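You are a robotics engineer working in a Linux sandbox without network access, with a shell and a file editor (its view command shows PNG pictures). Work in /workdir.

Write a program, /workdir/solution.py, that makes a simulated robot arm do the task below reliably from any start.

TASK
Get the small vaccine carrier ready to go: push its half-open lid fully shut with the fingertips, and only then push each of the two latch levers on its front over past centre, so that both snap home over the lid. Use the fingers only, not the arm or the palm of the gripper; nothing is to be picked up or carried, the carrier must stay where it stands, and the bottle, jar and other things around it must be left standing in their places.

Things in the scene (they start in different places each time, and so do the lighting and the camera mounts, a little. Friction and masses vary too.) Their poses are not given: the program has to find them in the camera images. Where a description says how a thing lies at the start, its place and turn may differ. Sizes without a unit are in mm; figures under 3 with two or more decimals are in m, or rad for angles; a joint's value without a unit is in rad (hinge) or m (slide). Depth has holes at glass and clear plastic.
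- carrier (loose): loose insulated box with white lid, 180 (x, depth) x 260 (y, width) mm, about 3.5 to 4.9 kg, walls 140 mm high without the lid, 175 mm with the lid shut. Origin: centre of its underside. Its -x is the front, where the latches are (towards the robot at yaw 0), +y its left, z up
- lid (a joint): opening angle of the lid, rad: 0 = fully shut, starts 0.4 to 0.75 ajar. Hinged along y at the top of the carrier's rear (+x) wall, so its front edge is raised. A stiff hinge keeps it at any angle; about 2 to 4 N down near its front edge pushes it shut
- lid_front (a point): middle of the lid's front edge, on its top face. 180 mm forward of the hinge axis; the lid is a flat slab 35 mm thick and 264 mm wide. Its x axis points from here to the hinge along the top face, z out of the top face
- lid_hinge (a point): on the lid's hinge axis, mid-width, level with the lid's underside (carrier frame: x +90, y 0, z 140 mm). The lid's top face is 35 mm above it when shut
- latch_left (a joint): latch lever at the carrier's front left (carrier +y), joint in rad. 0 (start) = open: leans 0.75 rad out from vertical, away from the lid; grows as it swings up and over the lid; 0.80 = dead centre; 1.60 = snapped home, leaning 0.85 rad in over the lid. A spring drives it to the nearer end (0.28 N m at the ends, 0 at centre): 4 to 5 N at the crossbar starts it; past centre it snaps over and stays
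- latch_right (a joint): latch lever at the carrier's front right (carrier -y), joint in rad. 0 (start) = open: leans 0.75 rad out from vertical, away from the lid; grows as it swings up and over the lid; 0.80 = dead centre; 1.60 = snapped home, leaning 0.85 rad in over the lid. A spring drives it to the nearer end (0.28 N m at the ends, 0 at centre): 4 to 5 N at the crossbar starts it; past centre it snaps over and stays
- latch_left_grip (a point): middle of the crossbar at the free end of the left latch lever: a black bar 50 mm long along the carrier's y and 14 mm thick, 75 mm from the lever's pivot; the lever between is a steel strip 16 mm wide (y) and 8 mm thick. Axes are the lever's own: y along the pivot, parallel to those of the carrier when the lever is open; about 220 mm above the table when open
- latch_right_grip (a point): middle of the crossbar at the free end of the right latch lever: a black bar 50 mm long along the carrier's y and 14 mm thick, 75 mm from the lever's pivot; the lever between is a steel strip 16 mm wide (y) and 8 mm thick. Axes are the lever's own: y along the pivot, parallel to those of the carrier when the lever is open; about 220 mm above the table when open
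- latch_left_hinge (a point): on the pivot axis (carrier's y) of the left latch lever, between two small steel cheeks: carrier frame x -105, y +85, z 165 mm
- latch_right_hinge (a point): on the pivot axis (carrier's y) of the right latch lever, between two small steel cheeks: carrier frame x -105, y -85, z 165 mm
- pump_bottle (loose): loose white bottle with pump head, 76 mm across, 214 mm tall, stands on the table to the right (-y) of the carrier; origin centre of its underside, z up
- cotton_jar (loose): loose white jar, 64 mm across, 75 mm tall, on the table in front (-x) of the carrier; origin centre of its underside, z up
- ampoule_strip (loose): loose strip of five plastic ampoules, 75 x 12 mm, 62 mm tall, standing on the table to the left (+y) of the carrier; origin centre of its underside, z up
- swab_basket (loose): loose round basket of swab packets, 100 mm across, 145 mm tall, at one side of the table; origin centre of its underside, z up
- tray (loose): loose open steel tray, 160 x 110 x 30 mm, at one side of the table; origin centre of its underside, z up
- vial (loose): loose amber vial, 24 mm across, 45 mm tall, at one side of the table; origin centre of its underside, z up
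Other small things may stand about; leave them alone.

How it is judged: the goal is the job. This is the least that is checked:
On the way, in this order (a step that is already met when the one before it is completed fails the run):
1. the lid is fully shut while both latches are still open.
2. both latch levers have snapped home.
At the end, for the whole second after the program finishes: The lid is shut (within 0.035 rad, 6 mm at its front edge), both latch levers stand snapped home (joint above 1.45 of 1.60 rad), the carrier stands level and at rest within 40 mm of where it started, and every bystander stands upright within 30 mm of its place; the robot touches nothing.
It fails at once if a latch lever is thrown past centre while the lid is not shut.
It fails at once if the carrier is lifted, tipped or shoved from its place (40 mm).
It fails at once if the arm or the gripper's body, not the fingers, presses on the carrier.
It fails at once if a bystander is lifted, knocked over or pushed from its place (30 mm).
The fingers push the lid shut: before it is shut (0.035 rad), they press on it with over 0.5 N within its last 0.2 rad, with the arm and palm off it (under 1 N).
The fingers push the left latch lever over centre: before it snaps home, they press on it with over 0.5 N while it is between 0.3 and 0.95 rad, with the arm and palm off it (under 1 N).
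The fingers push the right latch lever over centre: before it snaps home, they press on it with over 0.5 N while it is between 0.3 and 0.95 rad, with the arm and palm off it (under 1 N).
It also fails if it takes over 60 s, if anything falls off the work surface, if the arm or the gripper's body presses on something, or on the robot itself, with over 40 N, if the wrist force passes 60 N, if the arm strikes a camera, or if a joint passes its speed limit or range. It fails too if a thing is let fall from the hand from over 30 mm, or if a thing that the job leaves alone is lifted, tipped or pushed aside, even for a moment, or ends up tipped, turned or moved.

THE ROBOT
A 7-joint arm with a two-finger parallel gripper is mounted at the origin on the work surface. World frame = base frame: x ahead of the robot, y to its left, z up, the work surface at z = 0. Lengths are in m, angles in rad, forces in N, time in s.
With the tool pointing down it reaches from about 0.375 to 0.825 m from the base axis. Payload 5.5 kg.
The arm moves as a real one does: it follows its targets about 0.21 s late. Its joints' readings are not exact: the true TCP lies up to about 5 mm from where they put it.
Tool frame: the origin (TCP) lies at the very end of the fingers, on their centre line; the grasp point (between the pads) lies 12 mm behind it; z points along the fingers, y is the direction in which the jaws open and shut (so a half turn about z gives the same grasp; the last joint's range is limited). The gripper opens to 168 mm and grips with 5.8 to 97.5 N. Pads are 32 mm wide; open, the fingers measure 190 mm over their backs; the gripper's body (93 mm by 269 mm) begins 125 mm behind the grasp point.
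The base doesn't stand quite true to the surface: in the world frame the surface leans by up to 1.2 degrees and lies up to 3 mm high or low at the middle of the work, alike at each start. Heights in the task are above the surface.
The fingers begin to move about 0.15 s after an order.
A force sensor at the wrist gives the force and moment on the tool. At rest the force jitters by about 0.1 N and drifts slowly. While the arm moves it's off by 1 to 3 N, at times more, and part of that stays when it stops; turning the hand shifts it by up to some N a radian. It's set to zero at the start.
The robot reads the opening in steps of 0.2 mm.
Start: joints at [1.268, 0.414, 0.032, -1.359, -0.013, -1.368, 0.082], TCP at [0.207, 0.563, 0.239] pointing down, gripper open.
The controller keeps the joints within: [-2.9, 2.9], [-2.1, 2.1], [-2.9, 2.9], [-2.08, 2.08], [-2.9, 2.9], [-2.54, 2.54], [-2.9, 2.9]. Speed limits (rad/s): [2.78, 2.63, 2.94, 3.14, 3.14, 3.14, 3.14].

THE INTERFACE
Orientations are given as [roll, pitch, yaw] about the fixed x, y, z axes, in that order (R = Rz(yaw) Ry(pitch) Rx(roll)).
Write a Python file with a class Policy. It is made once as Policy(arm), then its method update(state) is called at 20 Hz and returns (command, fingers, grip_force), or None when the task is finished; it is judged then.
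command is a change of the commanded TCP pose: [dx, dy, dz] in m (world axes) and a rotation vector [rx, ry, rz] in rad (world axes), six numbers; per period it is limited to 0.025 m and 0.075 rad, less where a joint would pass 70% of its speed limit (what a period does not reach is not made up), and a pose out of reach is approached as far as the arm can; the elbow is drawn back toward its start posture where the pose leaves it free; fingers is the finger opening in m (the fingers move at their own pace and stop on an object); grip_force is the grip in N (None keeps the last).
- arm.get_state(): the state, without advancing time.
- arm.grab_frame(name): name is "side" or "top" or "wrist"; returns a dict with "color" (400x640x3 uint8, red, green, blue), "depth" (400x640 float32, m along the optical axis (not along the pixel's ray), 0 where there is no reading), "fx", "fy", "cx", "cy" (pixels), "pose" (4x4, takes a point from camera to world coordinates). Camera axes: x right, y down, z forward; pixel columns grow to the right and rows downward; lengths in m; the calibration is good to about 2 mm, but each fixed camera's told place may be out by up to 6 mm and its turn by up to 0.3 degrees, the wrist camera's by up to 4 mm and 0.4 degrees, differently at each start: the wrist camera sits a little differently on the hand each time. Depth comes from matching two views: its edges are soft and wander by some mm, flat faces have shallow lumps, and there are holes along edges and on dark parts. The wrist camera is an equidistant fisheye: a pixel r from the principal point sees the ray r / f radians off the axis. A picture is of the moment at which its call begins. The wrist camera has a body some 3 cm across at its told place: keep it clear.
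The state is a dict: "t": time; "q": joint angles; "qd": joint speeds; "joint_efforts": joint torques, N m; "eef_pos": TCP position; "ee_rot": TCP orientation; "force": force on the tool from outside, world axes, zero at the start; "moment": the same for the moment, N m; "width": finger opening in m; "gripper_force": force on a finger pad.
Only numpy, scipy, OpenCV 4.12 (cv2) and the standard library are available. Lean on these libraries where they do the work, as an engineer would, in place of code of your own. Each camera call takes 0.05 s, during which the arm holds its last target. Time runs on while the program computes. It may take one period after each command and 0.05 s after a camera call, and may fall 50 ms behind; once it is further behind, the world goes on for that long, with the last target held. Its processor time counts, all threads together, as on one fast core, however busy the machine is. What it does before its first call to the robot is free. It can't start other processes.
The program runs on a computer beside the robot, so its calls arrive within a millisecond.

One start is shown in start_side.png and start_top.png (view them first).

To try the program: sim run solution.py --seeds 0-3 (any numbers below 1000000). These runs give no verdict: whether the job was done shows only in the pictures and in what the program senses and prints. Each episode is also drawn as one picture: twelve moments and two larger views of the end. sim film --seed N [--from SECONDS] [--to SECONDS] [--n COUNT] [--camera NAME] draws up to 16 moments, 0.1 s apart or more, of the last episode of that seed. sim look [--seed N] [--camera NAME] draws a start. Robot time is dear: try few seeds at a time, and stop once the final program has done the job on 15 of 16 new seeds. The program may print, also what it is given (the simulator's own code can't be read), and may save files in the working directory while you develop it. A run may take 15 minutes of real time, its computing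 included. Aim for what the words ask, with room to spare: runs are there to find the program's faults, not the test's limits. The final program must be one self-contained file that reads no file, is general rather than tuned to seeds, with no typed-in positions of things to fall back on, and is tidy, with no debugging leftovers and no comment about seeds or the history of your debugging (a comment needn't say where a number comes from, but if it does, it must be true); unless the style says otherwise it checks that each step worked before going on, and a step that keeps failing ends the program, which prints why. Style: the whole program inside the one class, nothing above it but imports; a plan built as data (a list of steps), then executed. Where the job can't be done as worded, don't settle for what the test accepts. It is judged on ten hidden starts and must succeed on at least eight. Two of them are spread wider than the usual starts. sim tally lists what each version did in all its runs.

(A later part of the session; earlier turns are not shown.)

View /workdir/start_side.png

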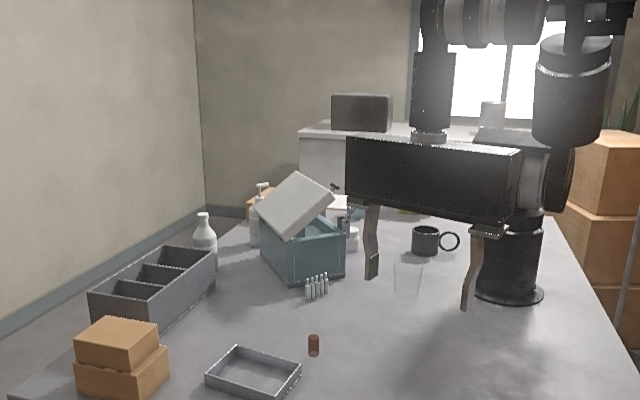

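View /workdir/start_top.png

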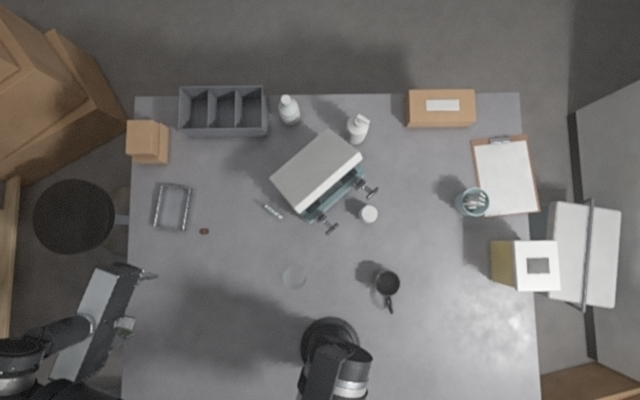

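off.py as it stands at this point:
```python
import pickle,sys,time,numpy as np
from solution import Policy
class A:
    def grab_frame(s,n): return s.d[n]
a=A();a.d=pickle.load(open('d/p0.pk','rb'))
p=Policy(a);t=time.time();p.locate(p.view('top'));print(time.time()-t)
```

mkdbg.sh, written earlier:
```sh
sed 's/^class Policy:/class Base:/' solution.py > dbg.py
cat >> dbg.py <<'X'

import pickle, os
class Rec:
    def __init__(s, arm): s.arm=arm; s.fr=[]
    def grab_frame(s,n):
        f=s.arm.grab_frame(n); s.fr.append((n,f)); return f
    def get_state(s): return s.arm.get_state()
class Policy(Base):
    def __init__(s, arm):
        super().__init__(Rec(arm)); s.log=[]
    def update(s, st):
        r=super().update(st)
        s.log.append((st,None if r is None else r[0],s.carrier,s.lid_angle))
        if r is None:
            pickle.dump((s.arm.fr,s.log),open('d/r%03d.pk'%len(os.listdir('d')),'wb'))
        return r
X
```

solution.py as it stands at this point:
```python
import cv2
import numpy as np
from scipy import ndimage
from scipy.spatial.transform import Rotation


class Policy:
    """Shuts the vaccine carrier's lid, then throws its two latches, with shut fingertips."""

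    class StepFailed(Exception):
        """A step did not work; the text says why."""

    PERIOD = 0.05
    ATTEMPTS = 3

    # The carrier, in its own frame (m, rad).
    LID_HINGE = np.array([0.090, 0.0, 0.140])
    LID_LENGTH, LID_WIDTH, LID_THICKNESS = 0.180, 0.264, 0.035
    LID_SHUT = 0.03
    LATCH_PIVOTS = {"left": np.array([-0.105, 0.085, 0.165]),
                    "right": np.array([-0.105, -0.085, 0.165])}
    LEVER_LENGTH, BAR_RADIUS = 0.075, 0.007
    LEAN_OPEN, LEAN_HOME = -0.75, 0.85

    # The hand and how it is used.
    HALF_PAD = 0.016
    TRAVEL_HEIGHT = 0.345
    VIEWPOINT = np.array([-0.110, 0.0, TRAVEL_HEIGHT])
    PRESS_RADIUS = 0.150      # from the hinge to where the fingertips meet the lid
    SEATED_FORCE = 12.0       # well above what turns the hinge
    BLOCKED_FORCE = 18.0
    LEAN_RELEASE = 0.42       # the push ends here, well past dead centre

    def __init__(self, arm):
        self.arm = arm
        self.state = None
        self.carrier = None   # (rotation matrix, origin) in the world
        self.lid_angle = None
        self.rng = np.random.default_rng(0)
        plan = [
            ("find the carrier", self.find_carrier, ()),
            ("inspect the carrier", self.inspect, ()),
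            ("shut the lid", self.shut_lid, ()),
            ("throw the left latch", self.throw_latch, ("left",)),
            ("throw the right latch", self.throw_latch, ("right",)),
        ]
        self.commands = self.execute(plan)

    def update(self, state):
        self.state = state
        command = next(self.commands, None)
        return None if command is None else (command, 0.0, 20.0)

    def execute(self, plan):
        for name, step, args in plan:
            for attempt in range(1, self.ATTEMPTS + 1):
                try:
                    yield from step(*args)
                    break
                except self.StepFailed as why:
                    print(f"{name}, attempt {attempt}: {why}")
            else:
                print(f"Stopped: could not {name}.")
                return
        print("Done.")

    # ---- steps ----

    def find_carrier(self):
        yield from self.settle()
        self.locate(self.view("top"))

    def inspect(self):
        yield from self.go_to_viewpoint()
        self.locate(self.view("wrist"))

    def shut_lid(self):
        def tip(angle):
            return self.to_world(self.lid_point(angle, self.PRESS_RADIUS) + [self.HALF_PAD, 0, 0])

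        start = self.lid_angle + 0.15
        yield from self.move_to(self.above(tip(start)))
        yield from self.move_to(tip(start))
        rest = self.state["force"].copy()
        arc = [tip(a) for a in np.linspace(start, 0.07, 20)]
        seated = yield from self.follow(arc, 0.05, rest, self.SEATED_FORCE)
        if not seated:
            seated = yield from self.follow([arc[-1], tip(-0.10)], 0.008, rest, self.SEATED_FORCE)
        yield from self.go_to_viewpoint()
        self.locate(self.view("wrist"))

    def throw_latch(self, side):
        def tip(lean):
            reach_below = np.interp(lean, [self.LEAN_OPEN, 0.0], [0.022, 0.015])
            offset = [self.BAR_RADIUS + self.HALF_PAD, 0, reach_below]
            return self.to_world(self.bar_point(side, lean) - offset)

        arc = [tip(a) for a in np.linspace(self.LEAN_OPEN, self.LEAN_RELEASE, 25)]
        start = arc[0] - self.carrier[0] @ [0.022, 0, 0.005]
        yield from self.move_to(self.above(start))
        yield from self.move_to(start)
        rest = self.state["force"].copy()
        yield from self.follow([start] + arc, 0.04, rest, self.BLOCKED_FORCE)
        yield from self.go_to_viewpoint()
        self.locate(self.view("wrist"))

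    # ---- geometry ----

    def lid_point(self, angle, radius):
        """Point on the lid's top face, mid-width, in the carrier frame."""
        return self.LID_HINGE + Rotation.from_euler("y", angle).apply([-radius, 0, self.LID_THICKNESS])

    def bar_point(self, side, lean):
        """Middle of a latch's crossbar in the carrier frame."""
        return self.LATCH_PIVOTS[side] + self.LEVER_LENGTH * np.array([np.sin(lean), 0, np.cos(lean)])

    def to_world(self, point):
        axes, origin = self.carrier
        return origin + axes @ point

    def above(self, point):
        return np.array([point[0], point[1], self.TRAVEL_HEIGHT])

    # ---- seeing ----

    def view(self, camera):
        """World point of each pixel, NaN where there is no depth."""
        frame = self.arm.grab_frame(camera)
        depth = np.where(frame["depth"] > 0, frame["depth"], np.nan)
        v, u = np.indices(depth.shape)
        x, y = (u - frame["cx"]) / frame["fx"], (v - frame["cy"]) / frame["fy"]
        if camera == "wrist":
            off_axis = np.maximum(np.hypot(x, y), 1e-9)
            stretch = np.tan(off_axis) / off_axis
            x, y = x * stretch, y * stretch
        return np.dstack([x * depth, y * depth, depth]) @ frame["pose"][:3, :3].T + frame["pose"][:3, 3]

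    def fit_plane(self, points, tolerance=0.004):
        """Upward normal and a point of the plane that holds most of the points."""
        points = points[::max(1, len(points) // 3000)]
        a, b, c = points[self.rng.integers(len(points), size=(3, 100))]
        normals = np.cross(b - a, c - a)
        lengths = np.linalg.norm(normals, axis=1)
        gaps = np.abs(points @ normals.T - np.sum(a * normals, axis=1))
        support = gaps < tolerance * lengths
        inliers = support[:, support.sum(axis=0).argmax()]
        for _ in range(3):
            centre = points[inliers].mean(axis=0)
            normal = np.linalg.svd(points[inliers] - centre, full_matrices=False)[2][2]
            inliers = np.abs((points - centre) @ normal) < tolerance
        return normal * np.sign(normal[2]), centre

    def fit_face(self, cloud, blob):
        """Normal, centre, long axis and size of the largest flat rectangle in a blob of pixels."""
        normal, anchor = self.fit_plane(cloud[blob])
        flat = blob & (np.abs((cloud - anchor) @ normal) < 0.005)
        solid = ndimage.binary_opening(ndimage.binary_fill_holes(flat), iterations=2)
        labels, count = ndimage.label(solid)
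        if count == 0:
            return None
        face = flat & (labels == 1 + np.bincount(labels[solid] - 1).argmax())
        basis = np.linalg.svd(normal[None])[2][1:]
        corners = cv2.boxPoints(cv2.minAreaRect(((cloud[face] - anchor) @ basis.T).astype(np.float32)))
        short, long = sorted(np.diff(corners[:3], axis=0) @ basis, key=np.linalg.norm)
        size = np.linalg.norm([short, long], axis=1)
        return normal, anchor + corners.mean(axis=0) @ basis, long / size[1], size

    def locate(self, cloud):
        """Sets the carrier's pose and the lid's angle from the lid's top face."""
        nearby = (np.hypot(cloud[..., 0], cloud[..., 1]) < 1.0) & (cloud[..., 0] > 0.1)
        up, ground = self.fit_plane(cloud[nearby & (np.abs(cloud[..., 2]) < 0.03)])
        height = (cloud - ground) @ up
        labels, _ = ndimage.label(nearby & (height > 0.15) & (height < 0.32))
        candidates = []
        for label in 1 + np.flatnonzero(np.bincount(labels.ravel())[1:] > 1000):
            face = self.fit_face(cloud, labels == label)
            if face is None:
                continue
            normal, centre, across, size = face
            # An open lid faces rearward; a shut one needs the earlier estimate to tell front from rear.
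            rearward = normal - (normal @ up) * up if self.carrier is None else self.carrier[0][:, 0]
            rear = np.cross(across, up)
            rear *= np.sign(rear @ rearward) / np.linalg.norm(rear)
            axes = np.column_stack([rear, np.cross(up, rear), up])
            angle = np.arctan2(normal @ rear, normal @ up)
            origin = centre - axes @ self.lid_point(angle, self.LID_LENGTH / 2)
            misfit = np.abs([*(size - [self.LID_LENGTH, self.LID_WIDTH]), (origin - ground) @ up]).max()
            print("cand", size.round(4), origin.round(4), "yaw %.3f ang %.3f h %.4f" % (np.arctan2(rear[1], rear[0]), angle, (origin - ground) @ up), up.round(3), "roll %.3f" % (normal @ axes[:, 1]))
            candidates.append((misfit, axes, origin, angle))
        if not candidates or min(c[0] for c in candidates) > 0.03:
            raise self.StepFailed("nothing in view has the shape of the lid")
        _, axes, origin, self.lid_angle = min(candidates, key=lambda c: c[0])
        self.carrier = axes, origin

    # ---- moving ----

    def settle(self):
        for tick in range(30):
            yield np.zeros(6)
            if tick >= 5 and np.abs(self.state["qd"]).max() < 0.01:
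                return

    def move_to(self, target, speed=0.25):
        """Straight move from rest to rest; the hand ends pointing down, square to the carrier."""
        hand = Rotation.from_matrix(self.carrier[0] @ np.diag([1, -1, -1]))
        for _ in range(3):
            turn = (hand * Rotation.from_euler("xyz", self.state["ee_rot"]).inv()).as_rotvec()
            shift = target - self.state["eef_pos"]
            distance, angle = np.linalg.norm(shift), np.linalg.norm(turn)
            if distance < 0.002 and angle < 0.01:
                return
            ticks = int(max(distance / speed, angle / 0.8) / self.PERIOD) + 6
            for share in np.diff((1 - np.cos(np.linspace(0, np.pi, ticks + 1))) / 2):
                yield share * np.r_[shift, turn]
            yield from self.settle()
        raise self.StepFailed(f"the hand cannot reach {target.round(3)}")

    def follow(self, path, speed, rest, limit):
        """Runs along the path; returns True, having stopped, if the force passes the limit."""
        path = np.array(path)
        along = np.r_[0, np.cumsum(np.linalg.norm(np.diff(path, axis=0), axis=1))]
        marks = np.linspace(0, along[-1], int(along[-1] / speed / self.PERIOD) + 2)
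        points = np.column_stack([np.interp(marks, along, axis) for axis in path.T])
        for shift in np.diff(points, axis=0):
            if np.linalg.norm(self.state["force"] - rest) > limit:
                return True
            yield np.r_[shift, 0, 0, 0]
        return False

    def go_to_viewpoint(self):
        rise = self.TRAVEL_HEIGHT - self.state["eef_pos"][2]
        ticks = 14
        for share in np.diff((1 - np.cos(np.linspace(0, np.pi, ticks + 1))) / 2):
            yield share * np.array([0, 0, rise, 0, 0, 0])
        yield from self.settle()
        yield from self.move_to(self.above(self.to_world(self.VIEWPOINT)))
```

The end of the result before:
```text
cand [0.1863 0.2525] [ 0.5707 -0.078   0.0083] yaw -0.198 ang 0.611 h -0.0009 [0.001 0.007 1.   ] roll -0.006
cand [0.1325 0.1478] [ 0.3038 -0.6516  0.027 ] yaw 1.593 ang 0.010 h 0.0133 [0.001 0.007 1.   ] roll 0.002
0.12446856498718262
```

```bash
cd /workdir; sh mkdbg.sh; sim run dbg.py --seeds 0; ls pics d
```

```text
seed 0: ran (38.5 s)
  peaks (forces smoothed over 0.04 s; joint_speed as a share of its limit): {'wrist_N': 21.23, 'joint_speed': 0.24}
  printed:
    cand [0.1805 0.2574] [ 0.5706 -0.0767  0.009 ] yaw -0.223 ang 0.604 h 0.0003 [0.003 0.007 1.   ] roll 0.002
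    cand [0.1323 0.1487] [ 0.3037 -0.6505  0.027 ] yaw 1.603 ang 0.007 h 0.0133 [0.003 0.007 1.   ] roll 0.006
    cand [0.1851 0.2609] [ 0.5585 -0.0785  0.0029] yaw -0.195 ang 0.600 h 0.0009 [0.008 0.005 1.   ] roll -0.001
    cand [0.1306 0.1542] [ 0.3003 -0.6532  0.0231] yaw -1.519 ang -0.012 h 0.0161 [0.008 0.005 1.   ] roll 0.004
    cand [0.0456 0.047 ] [ 0.4053 -0.1323  0.0345] yaw -1.743 ang 0.051 h 0.0310 [0.008 0.005 1.   ] roll 0.723
    cand [0.0447 0.0462] [0.4363 0.0306 0.0353] yaw 1.331 ang 0.038 h 0.0329 [0.008 0.005 1.   ] roll -0.725
    cand [0.2034 0.2614] [ 0.5476 -0.0764  0.0024] yaw -0.199 ang -0.002 h 0.0002 [0.008 0.006 1.   ] roll -0.000
    cand [0.1365 0.1571] [ 0.3013 -0.6577  0.0242] yaw -1.501 ang -0.011 h 0.0164 [0.008 0.006 1.   ] roll 0.005
    cand [0.1836 0.2612] [ 0.5581 -0.0778  0.002 ] yaw -0.190 ang -0.000 h 0.0000 [0.007 0.006 1.   ] roll -0.000
    cand [0.1301 0.1592] [ 0.3001 -0.6537  0.0237] yaw -1.482 ang -0.011 h 0.0162 [0.007 0.006 1.   ] roll 0.006
    cand [0.1817 0.2603] [ 0.5595 -0.0788  0.0023] yaw -0.191 ang -0.001 h 0.0002 [0.008 0.006 1.   ] roll 0.000
    cand [0.136  0.1544] [ 0.3    -0.6588  0.0242] yaw -1.543 ang -0.012 h 0.0165 [0.008 0.006 1.   ] roll 0.004
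    Done.
seed 0 drawn, picture: /workdir/pics/film_2_0.png
1 run
d:
p0.pk
r001.pk

pics:
film_2_0.png
look_1.png
look_2.png
look_3.png
look_4.png
look_5.png
look_6.png
look_7.png
look_8.png
look_9.png
```

View /workdir/pics/film_2_0.png

```bash
cd /workdir; cat > show.py <<'E'
import pickle,sys,cv2,numpy as np
fr,log=pickle.load(open(sys.argv[1],'rb'))
o=[]
for n,f in fr:
  if n!='wrist': continue
  a,b=.25,.6
  z=f['depth'];c=cv2.applyColorMap(np.clip((z-a)/(b-a)*255,0,255).astype('uint8'),cv2.COLORMAP_TURBO);c[z==0]=0
  o.append(np.hstack([f['color'][...,::-1],c])[:320])
cv2.imwrite('m2.png',np.vstack(o))
for st,c,car,a in log[::3]:
  if car is None: continue
  p=car[0].T@(st['eef_pos']-car[1])
  if p[2]<.3: print('%.2f'%st['t'],(p*1000).round(1),(car[0].T@st['force']).round(1),st['q'][[3,5]].round(2),'%.4f'%st['width'])
E
python3 show.py d/r001.pk
```

View /workdir/m2.png

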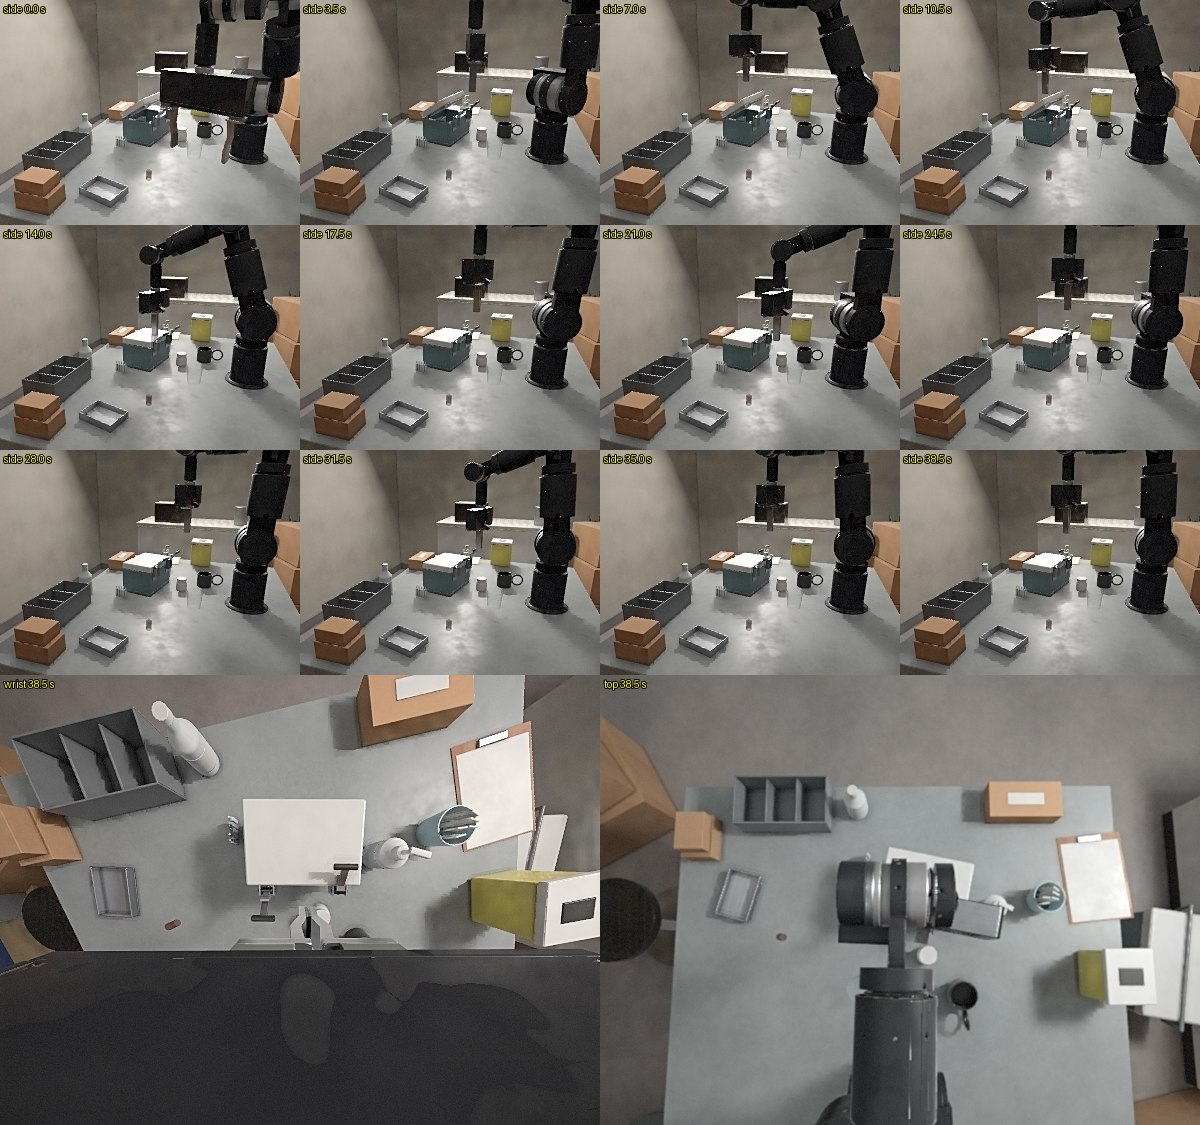

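```text
0.30 [-496.1  541.6  232.5] [-0.1 -0.  -0.1] [-1.36 -1.37] 0.1439
0.50 [-496.1  542.   233. ] [-0.1 -0.5 -0.7] [-1.36 -1.37] 0.1006
0.65 [-496.2  541.3  241.8] [-0.5  0.8 -1.5] [-1.34 -1.39] 0.0676
0.80 [-497.2  542.   265.9] [-0.9  0.3 -1.8] [-1.3  -1.44] 0.0349
0.95 [-497.2  542.9  297.9] [-0.6 -1.1 -0.7] [-1.23 -1.52] 0.0046
8.95 [ 19.7  -1.2 281. ] [-1.4 -1.7 -1.7] [-1.29 -1.47] 0.0004
9.10 [ 20.6  -1.2 272.1] [-0.  -0.6 -0.6] [-1.3  -1.45] 0.0004
9.25 [ 20.9  -1.2 269.6] [ 0.3 -0.4  0.3] [-1.31 -1.44] 0.0004
9.40 [ 20.7   0.6 268.4] [ 0.  -0.5  0.3] [-1.31 -1.44] 0.0004
9.55 [ 20.7   2.1 267.4] [ 0.6 -0.2 -0.3] [-1.31 -1.44] 0.0004
9.70 [ 20.7   0.9 266.8] [ 0.5 -0.8 -0.2] [-1.31 -1.44] 0.0004
9.85 [2.060e+01 2.000e-01 2.662e+02] [ 0.6 -0.6  0.1] [-1.31 -1.44] 0.0004
10.00 [2.070e+01 1.000e-01 2.669e+02] [ 0.4 -0.6 -0. ] [-1.32 -1.44] 0.0004
10.15 [2.080e+01 1.000e-01 2.677e+02] [ 0.4 -0.1  0.1] [-1.32 -1.44] 0.0004
10.30 [2.080e+01 1.000e-01 2.678e+02] [ 0.5 -0.5  0.1] [-1.32 -1.44] 0.0004
10.45 [2.080e+01 1.000e-01 2.677e+02] [ 0.6 -0.2  0.2] [-1.32 -1.44] 0.0004
10.60 [ 1.810e+01 -2.000e-01  2.654e+02] [ 1.1 -0.6  0.3] [-1.33 -1.43] 0.0004
10.75 [ 12.7  -0.8 261.6] [ 0.3 -1.3  0.7] [-1.35 -1.42] 0.0004
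10.90 [  7.4  -0.3 257.4] [ 1.1 -0.3 -0.1] [-1.38 -1.4 ] 0.0004
11.05 [  2.1  -0.7 252.7] [2.6 1.8 2.6] [-1.4  -1.39] 0.0004
11.20 [ -3.2  -0.5 247.5] [ 1.7 -0.3  0.7] [-1.43 -1.37] 0.0004
11.35 [ -8.6  -0.3 241.8] [ 1.9 -1.2  1.3] [-1.45 -1.35] 0.0004
11.50 [-1.35e+01 -1.00e-01  2.36e+02] [ 2.4 -1.3 -0.1] [-1.48 -1.34] 0.0004
11.65 [-18.1  -0.  230. ] [ 2.6 -1.2  2.3] [-1.5  -1.32] 0.0004
11.80 [-2.230e+01  1.000e-01  2.238e+02] [ 2.3 -0.9  1.6] [-1.52 -1.3 ] 0.0004
11.95 [-2.630e+01  1.000e-01  2.174e+02] [ 3.6 -0.9  1.1] [-1.54 -1.28] 0.0004
12.10 [-2.990e+01  1.000e-01  2.109e+02] [ 2.2 -0.5  1.2] [-1.56 -1.27] 0.0004
12.25 [-3.320e+01  2.000e-01  2.042e+02] [1.8 0.6 1.7] [-1.58 -1.25] 0.0004
12.40 [-36.1   0.2 197.3] [1.  0.1 1. ] [-1.6  -1.23] 0.0004
12.55 [-3.880e+01  1.000e-01  1.906e+02] [1.6 0.6 1.9] [-1.62 -1.21] 0.0004
12.70 [-4.030e+01  1.000e-01  1.866e+02] [ 1.1 -0.4  1.6] [-1.63 -1.2 ] 0.0004
12.85 [-4.08e+01  1.00e-01  1.85e+02] [-0.4  0.1  2.4] [-1.63 -1.2 ] 0.0004
13.00 [-4.110e+01  1.000e-01  1.838e+02] [-0.8 -0.3  2.6] [-1.64 -1.19] 0.0004
13.15 [-4.120e+01  1.000e-01  1.828e+02] [-0.7 -0.2  2.7] [-1.64 -1.19] 0.0004
13.30 [-4.150e+01  1.000e-01  1.809e+02] [-0.9 -0.6  2. ] [-1.64 -1.19] 0.0004
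13.45 [-4.190e+01  1.000e-01  1.793e+02] [-2.   0.2  2.8] [-1.64 -1.19] 0.0004
13.60 [-4.210e+01  1.000e-01  1.781e+02] [-1.6 -0.2  2.2] [-1.65 -1.18] 0.0004
13.75 [-4.240e+01  1.000e-01  1.769e+02] [-1.4 -0.2  2.5] [-1.65 -1.18] 0.0004
13.90 [-4.270e+01  1.000e-01  1.757e+02] [-1.8 -0.2  2.7] [-1.65 -1.18] 0.0004
14.05 [-4.290e+01  1.000e-01  1.746e+02] [-1.9  0.2  2.5] [-1.65 -1.17] 0.0004
14.20 [-4.300e+01  1.000e-01  1.739e+02] [-5.   1.4 20. ] [-1.65 -1.17] 0.0004
14.35 [-4.31e+01  1.00e-01  1.74e+02] [2.6 0.1 2. ] [-1.65 -1.17] 0.0004
14.50 [-4.680e+01 -1.000e-01  1.902e+02] [ 0.3  0.8 -1.8] [-1.63 -1.22] 0.0004
14.65 [-44.8   1.1 233.7] [-0.1 -1.1 -0.3] [-1.55 -1.32] 0.0004
14.80 [-42.5   1.8 284. ] [ 0.2 -0.3  2.5] [-1.46 -1.43] 0.0004
19.50 [-201.1   84.7  275.5] [0.6 0.1 0.4] [-1.83 -1.38] 0.0004
19.65 [-201.2   84.3  238.3] [ 0.2  1.  -0.3] [-1.9  -1.28] 0.0004
19.80 [-201.8   83.3  210. ] [-0.4 -0.  -1.7] [-1.95 -1.21] 0.0004
19.95 [-201.4   83.4  197.5] [ 0.2 -1.  -0.5] [-1.97 -1.18] 0.0004
20.10 [-200.4   84.7  195. ] [ 0.6 -0.2  0. ] [-1.97 -1.17] 0.0004
20.25 [-200.5   85.   194.1] [ 0.2 -0.1  0. ] [-1.97 -1.17] 0.0004
20.40 [-200.8   85.   193.4] [ 0.3 -0.4  0.2] [-1.97 -1.17] 0.0004
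20.55 [-201.2   84.9  192.9] [ 0.7 -0.4 -0.2] [-1.97 -1.16] 0.0004
20.70 [-201.6   84.7  192.6] [ 0.9 -0.1 -0.3] [-1.97 -1.16] 0.0004
20.85 [-202.    84.5  192.3] [ 0.6 -0.3  0.4] [-1.97 -1.16] 0.0004
21.00 [-202.4   84.4  192.1] [ 0.3 -0.3  0.1] [-1.97 -1.16] 0.0004
21.15 [-202.    84.5  192.3] [0.7 0.  0.1] [-1.97 -1.16] 0.0004
21.30 [-201.4   84.8  192.7] [0.2 0.2 0.1] [-1.97 -1.16] 0.0004
21.45 [-199.5   85.2  193.3] [-0.2 -0.2 -0.1] [-1.97 -1.16] 0.0004
21.60 [-193.9   86.8  194.5] [ 0.4  0.3 -0.1] [-1.95 -1.16] 0.0004
21.75 [-188.6   87.   195.5] [ 0.1  1.  -0.1] [-1.94 -1.17] 0.0004
21.90 [-183.3   85.8  196.8] [ 0.2 -0.3  0.3] [-1.93 -1.17] 0.0004
22.05 [-178.5   85.2  199.2] [ 0.1 -0.3  0.1] [-1.91 -1.18] 0.0004
22.20 [-174.    85.1  203.1] [ 0.2 -0.  -0.7] [-1.89 -1.19] 0.0004
22.35 [-169.5   85.1  207. ] [-0.   0.4 -0.3] [-1.88 -1.2 ] 0.0004
22.50 [-164.8   85.1  210.5] [ 0.  -0.3  0.2] [-1.86 -1.21] 0.0004
22.65 [-160.7   85.   213.5] [-4.9  0.1 -1.3] [-1.85 -1.22] 0.0004
22.80 [-156.8   84.8  216.2] [-12.1   2.2   7.1] [-1.83 -1.23] 0.0004
22.95 [-152.5   84.6  218.9] [-16.1   1.7  13.4] [-1.81 -1.24] 0.0004
23.10 [-148.3   84.2  224.7] [-2.3  0.4 -2.4] [-1.8  -1.25] 0.0004
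23.25 [-147.3   83.6  245.1] [ 0.2 -0.6 -1.2] [-1.75 -1.31] 0.0004
23.40 [-145.8   83.9  280.8] [ 0.4 -0.1  0.4] [-1.68 -1.39] 0.0004
29.15 [-201.3  -85.6  288.1] [ 1.8 -0.8  0.9] [-1.79 -1.4 ] 0.0004
29.30 [-201.4  -85.   250.5] [-1.2 -1.3  1.3] [-1.87 -1.31] 0.0004
29.45 [-202.5  -85.   218.2] [ 0.3 -0.2 -0.5] [-1.93 -1.23] 0.0004
29.60 [-203.   -85.1  200.5] [-0.8  0.3 -2.3] [-1.96 -1.19] 0.0004
29.75 [-201.3  -85.7  195.7] [ 0.4  0.4 -0. ] [-1.97 -1.17] 0.0004
29.90 [-200.8  -85.2  194.2] [ 0.3  0.3 -0.4] [-1.97 -1.16] 0.0004
30.05 [-200.9  -84.9  193.5] [0.4 0.  0. ] [-1.97 -1.16] 0.0004
30.20 [-201.2  -84.6  192.4] [-0.4 -0.3 -0.2] [-1.97 -1.16] 0.0004
30.35 [-195.8  -84.2  193.1] [ 0.7  0.2 -1.1] [-1.96 -1.16] 0.0004
30.50 [-188.7  -85.   195.1] [ 0.5 -0.1 -0.1] [-1.94 -1.17] 0.0004
30.65 [-183.6  -85.2  196.5] [-0.1 -0.4 -0.4] [-1.93 -1.17] 0.0004
30.80 [-178.7  -85.   199. ] [ 0.1 -0.  -0. ] [-1.91 -1.18] 0.0004
30.95 [-174.4  -85.   202.9] [-3.4 -0.8 -1.5] [-1.9  -1.19] 0.0004
31.10 [-170.9  -85.   206.5] [-6.2 -0.9  1.3] [-1.88 -1.2 ] 0.0004
31.25 [-166.4  -85.   210.2] [-8.1 -0.1  4. ] [-1.86 -1.21] 0.0004
31.40 [-161.6  -85.1  213.6] [-9.1 -0.6  6.9] [-1.85 -1.22] 0.0004
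31.55 [-155.7  -85.   216.6] [-6.5 -0.5  5.1] [-1.83 -1.23] 0.0004
31.70 [-150.   -85.   219.2] [-4.9 -0.3  3.8] [-1.82 -1.23] 0.0004
31.85 [-144.   -85.   221.4] [-3.5  0.1  2.8] [-1.8  -1.24] 0.0004
32.00 [-138.   -84.9  223. ] [-2.5 -0.7  1.8] [-1.78 -1.24] 0.0004
32.15 [-132.1  -84.8  224.2] [-1.9 -0.6  1.9] [-1.77 -1.25] 0.0004
32.30 [-126.2  -84.7  224.7] [-0.3 -0.2  0.6] [-1.76 -1.25] 0.0004
32.45 [-120.3  -84.7  224.4] [-0.6 -0.1  0.4] [-1.74 -1.25] 0.0004
32.60 [-114.5  -84.7  223.6] [ 0.3 -1.1  0.4] [-1.73 -1.25] 0.0004
32.75 [-109.2  -84.7  222.3] [ 0.6 -0.   1.1] [-1.72 -1.25] 0.0004
32.90 [-104.5  -84.7  220.6] [ 0.4 -0.4  0.2] [-1.71 -1.25] 0.0004
33.05 [-99.3 -84.8 220.6] [ 1.6 -0.1 -1.4] [-1.7  -1.25] 0.0004
33.20 [-98.6 -84.  233.6] [ 1.2  0.6 -1.9] [-1.67 -1.29] 0.0004
33.35 [-97.1 -83.3 264.3] [ 2.6 -1.1  0.1] [-1.62 -1.36] 0.0004
```

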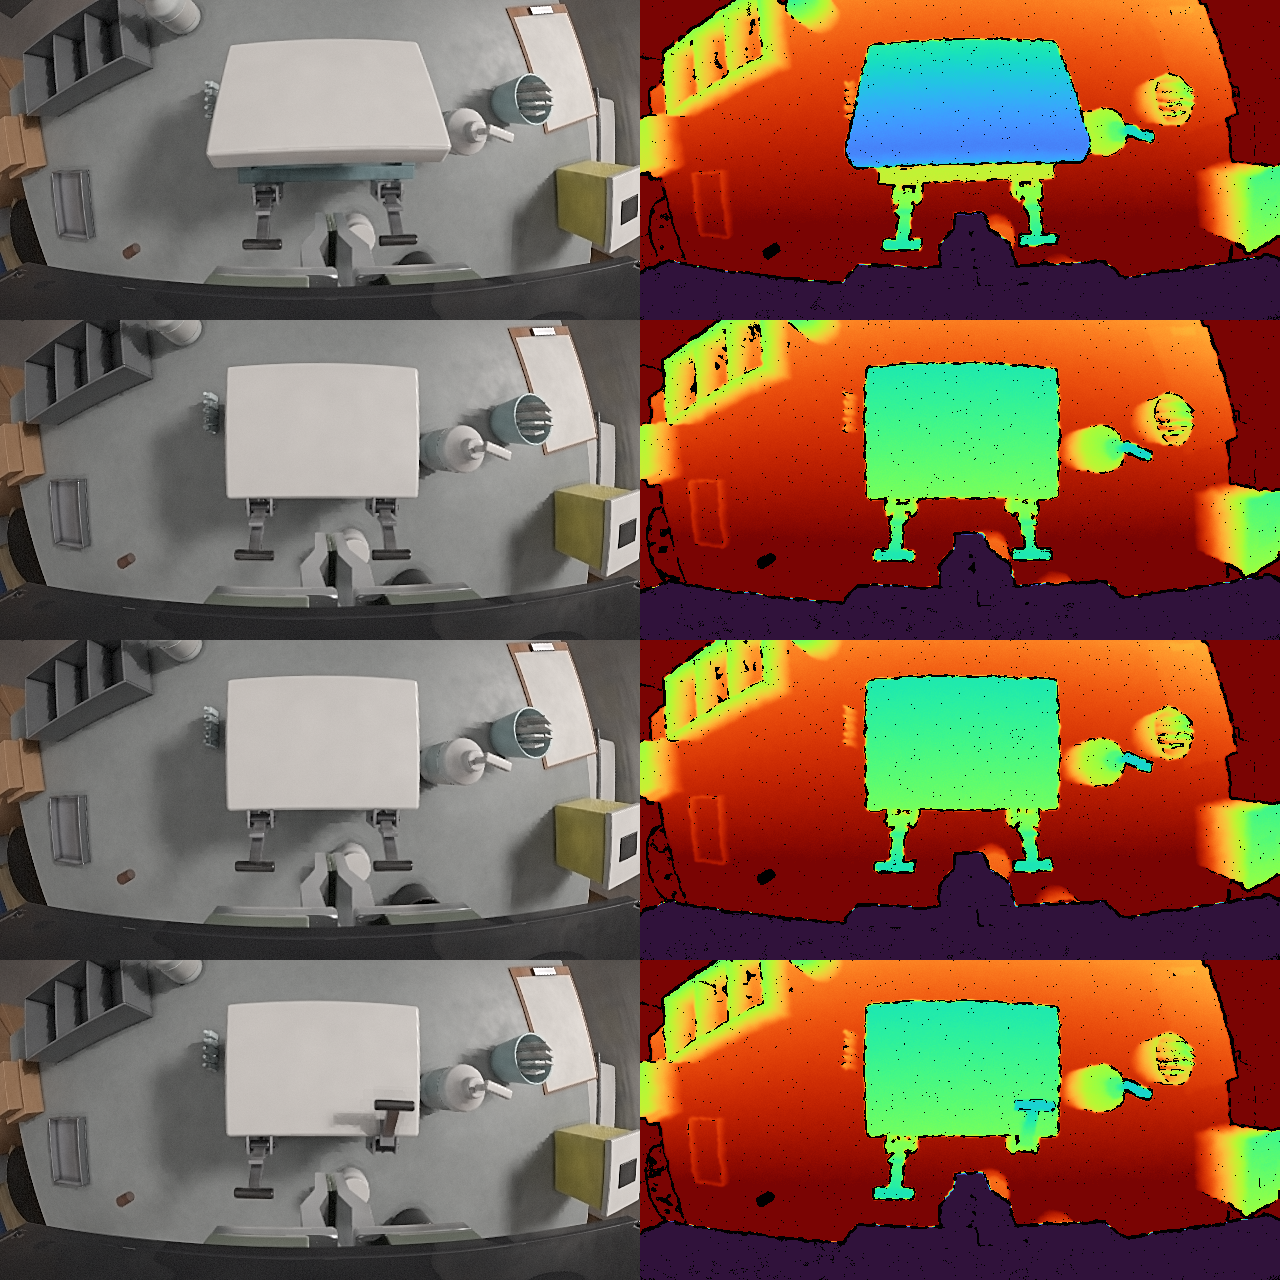

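```bash
cd /workdir; cat > kin.py <<'E'
import pickle,numpy as np
from scipy.optimize import least_squares
fr,log=pickle.load(open('d/r001.pk','rb'))
q=np.array([l[0]['q'] for l in log]);p=np.array([l[0]['eef_pos'] for l in log])
r=np.hypot(p[:,0],p[:,1])
f=lambda x:np.sqrt(r**2+(p[:,2]+x[0])**2)-np.sqrt(x[1]**2+x[2]**2+2*x[1]*x[2]*np.cos(q[:,3]))
s=least_squares(f,[.1,.4,.45],loss='soft_l1',f_scale=.002);x=s.x;print(x,np.abs(f(x)).mean())
for z in (.185,.25,.3,.345):
  print(z,[np.sqrt(x[1]**2+x[2]**2+2*x[1]*x[2]*np.cos(a)-(z+x[0])**2).round(3) for a in (2.08,.3)])
print(q.min(0),q.max(0))
E
python3 kin.py
```

```text
[0.13583778 0.45062738 0.45062405] 0.004354504508729302
0.185 [np.float64(0.324), np.float64(0.831)]
0.25 [np.float64(0.243), np.float64(0.803)]
0.3 [np.float64(0.135), np.float64(0.777)]
0.345 [np.float64(nan), np.float64(0.75)]
[-0.13509344 -0.08881195 -0.45612657 -1.9745394  -0.02746147 -1.61905967
 -0.04106424] [ 1.26751329  0.41456759  0.07315027 -1.12502408  0.08316255 -1.16291576
  0.45462604]
/workdir/kin.py:9: RuntimeWarning: invalid value encountered in sqrt
  print(z,[np.sqrt(x[1]**2+x[2]**2+2*x[1]*x[2]*np.cos(a)-(z+x[0])**2).round(3) for a in (2.08,.3)])
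```

```bash
cd /workdir; cat > solution.py <<'E'
import cv2
import numpy as np
from scipy import ndimage, stats
from scipy.spatial.transform import Rotation


class Policy:
    """Shuts the vaccine carrier's lid, then throws its two latches, with closed fingertips.

    Each step of the plan is a generator of TCP commands. It ends by checking its result and
    raises StepFailed if that is wrong; it is then tried again, a limited number of times.
    """

    class StepFailed(Exception):
        """A step did not work; the text says why."""

    PERIOD = 0.05
    ATTEMPTS = 3

    # The carrier, in its own frame (m, rad). A lever's lean is from vertical, positive over the lid.
    LID_HINGE = np.array([0.090, 0.0, 0.140])
    LID_LENGTH, LID_WIDTH, LID_THICKNESS = 0.180, 0.264, 0.035
    LID_SHUT = 0.025
    LATCH_PIVOTS = {"left": np.array([-0.105, 0.085, 0.165]),
                    "right": np.array([-0.105, -0.085, 0.165])}
    LEVER_LENGTH, BAR_RADIUS = 0.075, 0.007
    LEAN_OPEN, LEAN_HOME = -0.75, 0.85
    LEAN_TOLERANCE = 0.15

    # The hand and how it is used (m, rad, N).
    GRIP_FORCE = 20.0
    HALF_PAD = 0.016
    UPRIGHT_REACH = (0.36, 0.70)  # nearer to the base or further from it, the hand leans
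    WRIST_TO_TIP = 0.48
    MAX_HAND_LEAN = 0.15
    TRAVEL_HEIGHT = 0.345
    VIEWPOINT = np.array([-0.110, 0.0, 0.0])  # the hand hovers over this point to look
    PRESS_RADIUS = 0.150  # from the hinge to where the fingertips meet the lid
    SEATED_FORCE = 10.0   # well above what turns the hinge
    BLOCKED_FORCE = 15.0  # well above what throws a lever
    # Path of the fingertips' leading edge, from the front of the open crossbar. It first climbs
    # more steeply than the bar does, so that friction helps the lever up and cannot jam it.
    LATCH_STROKE = np.array([[-0.020, 0.0, -0.034],
                             [-0.010, 0.0, -0.034],
                             [0.020, 0.0, -0.004],
                             [0.035, 0.0, 0.001],
                             [0.082, 0.0, 0.001]])

    def __init__(self, arm):
        self.arm = arm
        self.rng = np.random.default_rng(0)
        self.state = None
        self.goal_position = self.goal_rotation = None  # the commanded TCP pose
        self.carrier = None                             # its axes and origin in the world
        self.lid_angle = None
        self.leans = {}
        plan = [
            ("find the carrier", self.find_carrier, ()),
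            ("inspect the carrier", self.inspect, ()),
            ("shut the lid", self.shut_lid, ()),
            ("throw the left latch", self.throw_latch, ("left",)),
            ("throw the right latch", self.throw_latch, ("right",)),
            ("confirm the result", self.confirm, ()),
        ]
        self.commands = self.execute(plan)

    def update(self, state):
        self.state = state
        command = next(self.commands, None)
        return None if command is None else (command, 0.0, self.GRIP_FORCE)

    def execute(self, plan):
        self.adopt_measured_pose()
        for name, step, args in plan:
            for attempt in range(1, self.ATTEMPTS + 1):
                try:
                    yield from step(*args)
                    break
                except self.StepFailed as why:
                    print(f"Attempt {attempt} to {name} failed: {why}.")
            else:
                yield from self.rise()
                yield from self.settle()
                print(f"Stopped: could not {name}.")
                return
        print(f"Done: {self.describe()}.")

    # ---- steps ----

    def find_carrier(self):
        yield np.zeros(6)
        self.locate(self.view("top"))

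    def inspect(self):
        """Measures the carrier's pose, the lid and both levers from close above."""
        yield from self.go_to(self.above(self.to_world(self.VIEWPOINT)))
        cloud = self.view("wrist")
        self.locate(cloud)
        self.leans = {side: self.measure_lean(cloud, side) for side in self.LATCH_PIVOTS}

    def shut_lid(self):
        """Follows the lid's arc down, then creeps until the lid is felt to seat."""
        def tip(angle):
            return self.to_world(self.lid_point(angle, self.PRESS_RADIUS) + [self.HALF_PAD, 0, 0])

        if not all(self.lever_at(side, self.LEAN_OPEN) for side in self.LATCH_PIVOTS):
            yield from self.inspect()
            raise self.StepFailed(f"the latches are not both open ({self.describe()})")
        arc = [tip(angle) for angle in np.linspace(self.lid_angle + 0.15, 0.09, 20)]
        yield from self.go_to(arc[0])
        unloaded = self.state["force"].copy()
        resisted = yield from self.push(arc, 0.05, unloaded, self.SEATED_FORCE)
        if not resisted:
            resisted = yield from self.push([arc[-1], tip(-0.10)], 0.008, unloaded, self.SEATED_FORCE)
        yield from self.inspect()
        if not resisted:
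            raise self.StepFailed("the lid was not felt to seat")
        self.require_shut_lid()

    def throw_latch(self, side):
        """Pushes one crossbar up and well past dead centre; the spring does the rest."""
        if not self.lever_at(side, self.LEAN_OPEN) or self.lid_angle > self.LID_SHUT:
            yield from self.inspect()
        self.require_shut_lid()
        if not self.lever_at(side, self.LEAN_HOME):
            touch = self.bar_point(side, self.LEAN_OPEN) - [self.BAR_RADIUS + self.HALF_PAD, 0, 0]
            stroke = [self.to_world(touch + offset) for offset in self.LATCH_STROKE]
            yield from self.go_to(stroke[0])
            yield from self.push(stroke, 0.045, self.state["force"].copy(), self.BLOCKED_FORCE)
            yield from self.inspect()
        self.require_home(side)

    def confirm(self):
        yield from self.inspect()
        self.require_shut_lid()
        for side in self.LATCH_PIVOTS:
            self.require_home(side)

    # ---- checks ----

    def lever_at(self, side, lean):
        return abs(self.leans[side] - lean) < self.LEAN_TOLERANCE

    def require_shut_lid(self):
        if self.lid_angle > self.LID_SHUT:
            raise self.StepFailed(f"the lid is not shut ({self.describe()})")

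    def require_home(self, side):
        if not self.lever_at(side, self.LEAN_HOME):
            raise self.StepFailed(f"the {side} latch is not home ({self.describe()})")

    def describe(self):
        latches = (f"{side} latch {lean - self.LEAN_OPEN:.2f} rad" for side, lean in self.leans.items())
        return ", ".join([f"lid {self.lid_angle:.3f} rad", *latches])

    # ---- geometry ----

    def lid_point(self, angle, radius):
        """Point on the lid's top face, mid-width, in the carrier frame."""
        return self.LID_HINGE + Rotation.from_euler("y", angle).apply([-radius, 0, self.LID_THICKNESS])

    def bar_point(self, side, lean):
        """Middle of a latch's crossbar in the carrier frame."""
        return self.LATCH_PIVOTS[side] + self.LEVER_LENGTH * np.array([np.sin(lean), 0, np.cos(lean)])

    def to_world(self, point):
        axes, origin = self.carrier
        return origin + axes @ point

    def above(self, point):
        return np.array([point[0], point[1], self.TRAVEL_HEIGHT])

    def hand_rotation(self, target):
        """Fingers down, pads edge-on to the carrier's front, leaning if the reach needs it."""
        reach = np.hypot(target[0], target[1])
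        lean = (np.clip(reach, *self.UPRIGHT_REACH) - reach) / self.WRIST_TO_TIP
        lean = np.clip(lean, -self.MAX_HAND_LEAN, self.MAX_HAND_LEAN)
        return Rotation.from_matrix(self.carrier[0]) * Rotation.from_euler("xy", [np.pi, lean])

    # ---- seeing ----

    def view(self, camera):
        """World point of each pixel, NaN where there is no depth."""
        frame = self.arm.grab_frame(camera)
        depth = np.where(frame["depth"] > 0, frame["depth"], np.nan)
        v, u = np.indices(depth.shape)
        x, y = (u - frame["cx"]) / frame["fx"], (v - frame["cy"]) / frame["fy"]
        if camera == "wrist":
            off_axis = np.maximum(np.hypot(x, y), 1e-9)
            stretch = np.tan(off_axis) / off_axis
            x, y = x * stretch, y * stretch
        return np.dstack([x * depth, y * depth, depth]) @ frame["pose"][:3, :3].T + frame["pose"][:3, 3]

    def fit_plane(self, points, tolerance=0.004):
        """Upward normal and a point of the plane that holds most of the points (RANSAC)."""
        points = points[::max(1, len(points) // 3000)]
        a, b, c = points[self.rng.integers(len(points), size=(3, 100))]
        normals = np.cross(b - a, c - a)
        gaps = np.abs(points @ normals.T - np.sum(a * normals, axis=1))
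        support = gaps < tolerance * np.linalg.norm(normals, axis=1)
        inliers = support[:, support.sum(axis=0).argmax()]
        for _ in range(3):
            centre = points[inliers].mean(axis=0)
            normal = np.linalg.svd(points[inliers] - centre, full_matrices=False)[2][2]
            inliers = np.abs((points - centre) @ normal) < tolerance
        return normal * np.sign(normal[2]), centre

    @staticmethod
    def fit_rectangle(points):
        """Centre, long axis and (short, long) size of a patch of 2D points.

        The edges are medians over strips, so the latch parts that adjoin the lid do not shift them.
        """
        def strip_ends(along, across):
            inner = np.linspace(*np.percentile(along, [8, 92]), 21)
            low, high = (stats.binned_statistic(along, across, end, inner)[0] for end in ("min", "max"))
            return np.column_stack([inner[:-1], low, high])[np.isfinite(low)].T

        corners = cv2.boxPoints(cv2.minAreaRect(points.astype(np.float32)))
        side = max(np.diff(corners[:3], axis=0), key=np.linalg.norm)
        heading = np.arctan2(side[1], side[0])
        for _ in range(3):
            axes = np.array([[np.sin(heading), -np.cos(heading)], [np.cos(heading), np.sin(heading)]])
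            short, long = axes @ points.T
            lengthwise, crosswise = strip_ends(long, short), strip_ends(short, long)
            slopes = [-stats.siegelslopes(edge, lengthwise[0])[0] for edge in lengthwise[1:]]
            slopes += [stats.siegelslopes(edge, crosswise[0])[0] for edge in crosswise[1:]]
            heading += np.median(slopes)
        edges = np.median([lengthwise[1:], crosswise[1:]], axis=2)
        return edges.mean(axis=1) @ axes, axes[1], edges[:, 1] - edges[:, 0]

    def fit_face(self, cloud, blob):
        """Normal, centre, long axis and size of the largest flat face in a blob of pixels, or None."""
        normal, anchor = self.fit_plane(cloud[blob])
        flat = blob & (np.abs((cloud - anchor) @ normal) < 0.005)
        solid = ndimage.binary_opening(ndimage.binary_fill_holes(flat), iterations=2)
        labels, _ = ndimage.label(solid)
        face = flat & solid & (labels == np.bincount(labels[solid], minlength=1).argmax())
        if face.sum() < 800:
            return None
        basis = np.linalg.svd(normal[None])[2][1:]
        centre, long_axis, size = self.fit_rectangle((cloud[face] - anchor) @ basis.T)
        return normal, anchor + centre @ basis, long_axis @ basis, size

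    def locate(self, cloud):
        """Sets the carrier's pose and the lid's angle from the lid's top face."""
        workspace = (np.hypot(cloud[..., 0], cloud[..., 1]) < 1.0) & (cloud[..., 0] > 0.1)
        up, ground = self.fit_plane(cloud[workspace & (np.abs(cloud[..., 2]) < 0.03)])
        height = (cloud - ground) @ up
        labels, _ = ndimage.label(workspace & (height > 0.15) & (height < 0.32))
        candidates = []
        for label in 1 + np.flatnonzero(np.bincount(labels.ravel())[1:] > 800):
            face = self.fit_face(cloud, labels == label)
            if face is None:
                continue
            normal, centre, long_axis, size = face
            # An open lid faces rearward; later the first estimate tells front from rear.
            rearward = normal - (normal @ up) * up if self.carrier is None else self.carrier[0][:, 0]
            rear = np.cross(long_axis, up)
            rear *= np.sign(rear @ rearward) / np.linalg.norm(rear)
            axes = np.column_stack([rear, np.cross(up, rear), up])
            angle = np.arctan2(normal @ rear, normal @ up)
            origin = centre - axes @ self.lid_point(angle, self.LID_LENGTH / 2)
            misfit = np.abs([*(size - [self.LID_LENGTH, self.LID_WIDTH]), (origin - ground) @ up]).max()
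            if misfit < 0.035:
                candidates.append((misfit, axes, origin, angle))
        if not candidates:
            raise self.StepFailed("nothing in view has the shape of the lid")
        _, axes, origin, self.lid_angle = min(candidates, key=lambda candidate: candidate[0])
        self.carrier = axes, origin

    def measure_lean(self, cloud, side):
        """A lever's lean, from the top of its crossbar; NaN if the bar is not seen."""
        axes, origin = self.carrier
        x, y, z = ((cloud.reshape(-1, 3) - origin) @ axes - self.LATCH_PIVOTS[side]).T
        z = z - self.BAR_RADIUS
        on_arc = (np.abs(y) < 0.025) & (np.abs(np.hypot(x, z) - self.LEVER_LENGTH) < 0.012) & (z > 0.03)
        on_bar = on_arc & (x < 0.075) & ((x < 0.0) | (self.lid_angle < 0.1))
        return np.median(np.arctan2(x[on_bar], z[on_bar])) if on_bar.sum() > 30 else np.nan

    # ---- moving ----

    def adopt_measured_pose(self):
        self.goal_position = self.state["eef_pos"].copy()
        self.goal_rotation = Rotation.from_euler("xyz", self.state["ee_rot"])

    def glide(self, position, rotation, speed=0.3, turn_speed=0.8):
        """Eases the commanded pose along a straight line."""
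        shift, turn = position - self.goal_position, (rotation * self.goal_rotation.inv()).as_rotvec()
        distance, angle = np.linalg.norm(shift), np.linalg.norm(turn)
        if distance < 0.001 and angle < 0.003:
            return
        ticks = int(max(distance / speed, angle / turn_speed) / self.PERIOD) + 6
        for share in np.diff((1 - np.cos(np.linspace(0, np.pi, ticks + 1))) / 2):
            yield share * np.r_[shift, turn]
        self.goal_position, self.goal_rotation = position, rotation

    def settle(self):
        """Waits for the hand to come to rest; returns whether it is at the commanded pose."""
        for _ in range(25):
            yield np.zeros(6)
            turn = self.goal_rotation * Rotation.from_euler("xyz", self.state["ee_rot"]).inv()
            gap = np.linalg.norm(self.goal_position - self.state["eef_pos"])
            if gap < 0.003 and turn.magnitude() < 0.015 and np.abs(self.state["qd"]).max() < 0.015:
                return True
        return False

    def rise(self):
        yield from self.glide(self.above(self.goal_position), self.goal_rotation, speed=0.2)

    def go_to(self, target):
        """Moves up, across and down to the target, and comes to rest there."""
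        rotation = self.hand_rotation(target)
        yield from self.rise()
        yield from self.arrive(self.above(target), rotation)
        if target[2] < self.TRAVEL_HEIGHT:
            yield from self.arrive(target, rotation, speed=0.2)

    def arrive(self, position, rotation, speed=0.3):
        for _ in range(2):
            yield from self.glide(position, rotation, speed)
            if (yield from self.settle()):
                return
            self.adopt_measured_pose()
        raise self.StepFailed(f"the hand cannot reach {position.round(3)}")

    def push(self, path, speed, unloaded, limit):
        """Runs along the path; returns True, having stopped, if the force passes the limit."""
        path = np.array(path)
        along = np.r_[0, np.cumsum(np.linalg.norm(np.diff(path, axis=0), axis=1))]
        marks = np.linspace(0, along[-1], int(along[-1] / speed / self.PERIOD) + 2)
        for point in np.column_stack([np.interp(marks, along, axis) for axis in path.T])[1:]:
            if np.linalg.norm(self.state["force"] - unloaded) > limit:
                return True
            shift, self.goal_position = point - self.goal_position, point
            yield np.r_[shift, 0, 0, 0]
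        return False
E
python3 - <<'E'
import re
s=open('solution.py').read()
s=s.replace("""        edges = np.median([lengthwise[1:], crosswise[1:]], axis=2)""","""        edges = np.array([np.median(ends[1:], axis=1) for ends in (lengthwise, crosswise)])""")
s=s.replace("""        on_bar = on_arc & (x < 0.075) & ((x < 0.0) | (self.lid_angle < 0.1))
""","""        over_lid = (np.array([x, y, z]).T + self.LATCH_PIVOTS[side] - self.lid_point(self.lid_angle, 0))
""") if 0 else s
s=s.replace("""        on_bar = on_arc & (x < 0.075) & ((x < 0.0) | (self.lid_angle < 0.1))
""","""        # A raised lid crosses the rear half of the arc, and must not be taken for the bar.
        on_bar = on_arc if self.lid_angle < 0.1 else on_arc & (x < 0)
""")
open('solution.py','w').write(s)
E
cat > off.py <<'E'
import pickle,sys,time,numpy as np
from solution import Policy
class A:
    def grab_frame(s,n): return s.f
for fn in sys.argv[1:]:
  fr,log=pickle.load(open(fn,'rb'));a=A();p=Policy(a);print(fn)
  o=p.fit_face
  def ff(c,b):
    r=o(c,b)
    if r is not None and r[3][1]>.2: print('  size',(r[3]*1000).round(),end=' ')
    return r
  p.fit_face=ff
  for n,f in fr:
    a.f=f;t=time.time();c=p.view(n);p.locate(c);ax,og=p.carrier
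    print(n,(og*1000).round(1),'yaw %.3f lid %.3f'%(np.arctan2(ax[1,0],ax[0,0]),p.lid_angle),['%.2f'%p.measure_lean(c,s) for s in('left','right')],'%.2fs'%(time.time()-t))
E
python3 off.py d/r001.pk
```

```text
d/r001.pk
  size [173. 247.] top [569.6 -78.3   9.5] yaw -0.201 lid 0.604 ['nan', 'nan'] 0.15s
  size [181. 259.] wrist [557.9 -78.2   3.4] yaw -0.201 lid 0.600 ['-0.75', '-0.74'] 0.21s
  size [179. 258.] wrist [558.8 -78.1   2.4] yaw -0.190 lid -0.002 ['-0.74', '-0.74'] 0.14s
  size [178. 257.] wrist [559.2 -78.2   2. ] yaw -0.195 lid -0.000 ['-0.74', '-0.74'] 0.15s
  size [179. 258.] wrist [559.3 -78.4   2.3] yaw -0.195 lid -0.001 ['-0.75', '0.86'] 0.15s
```

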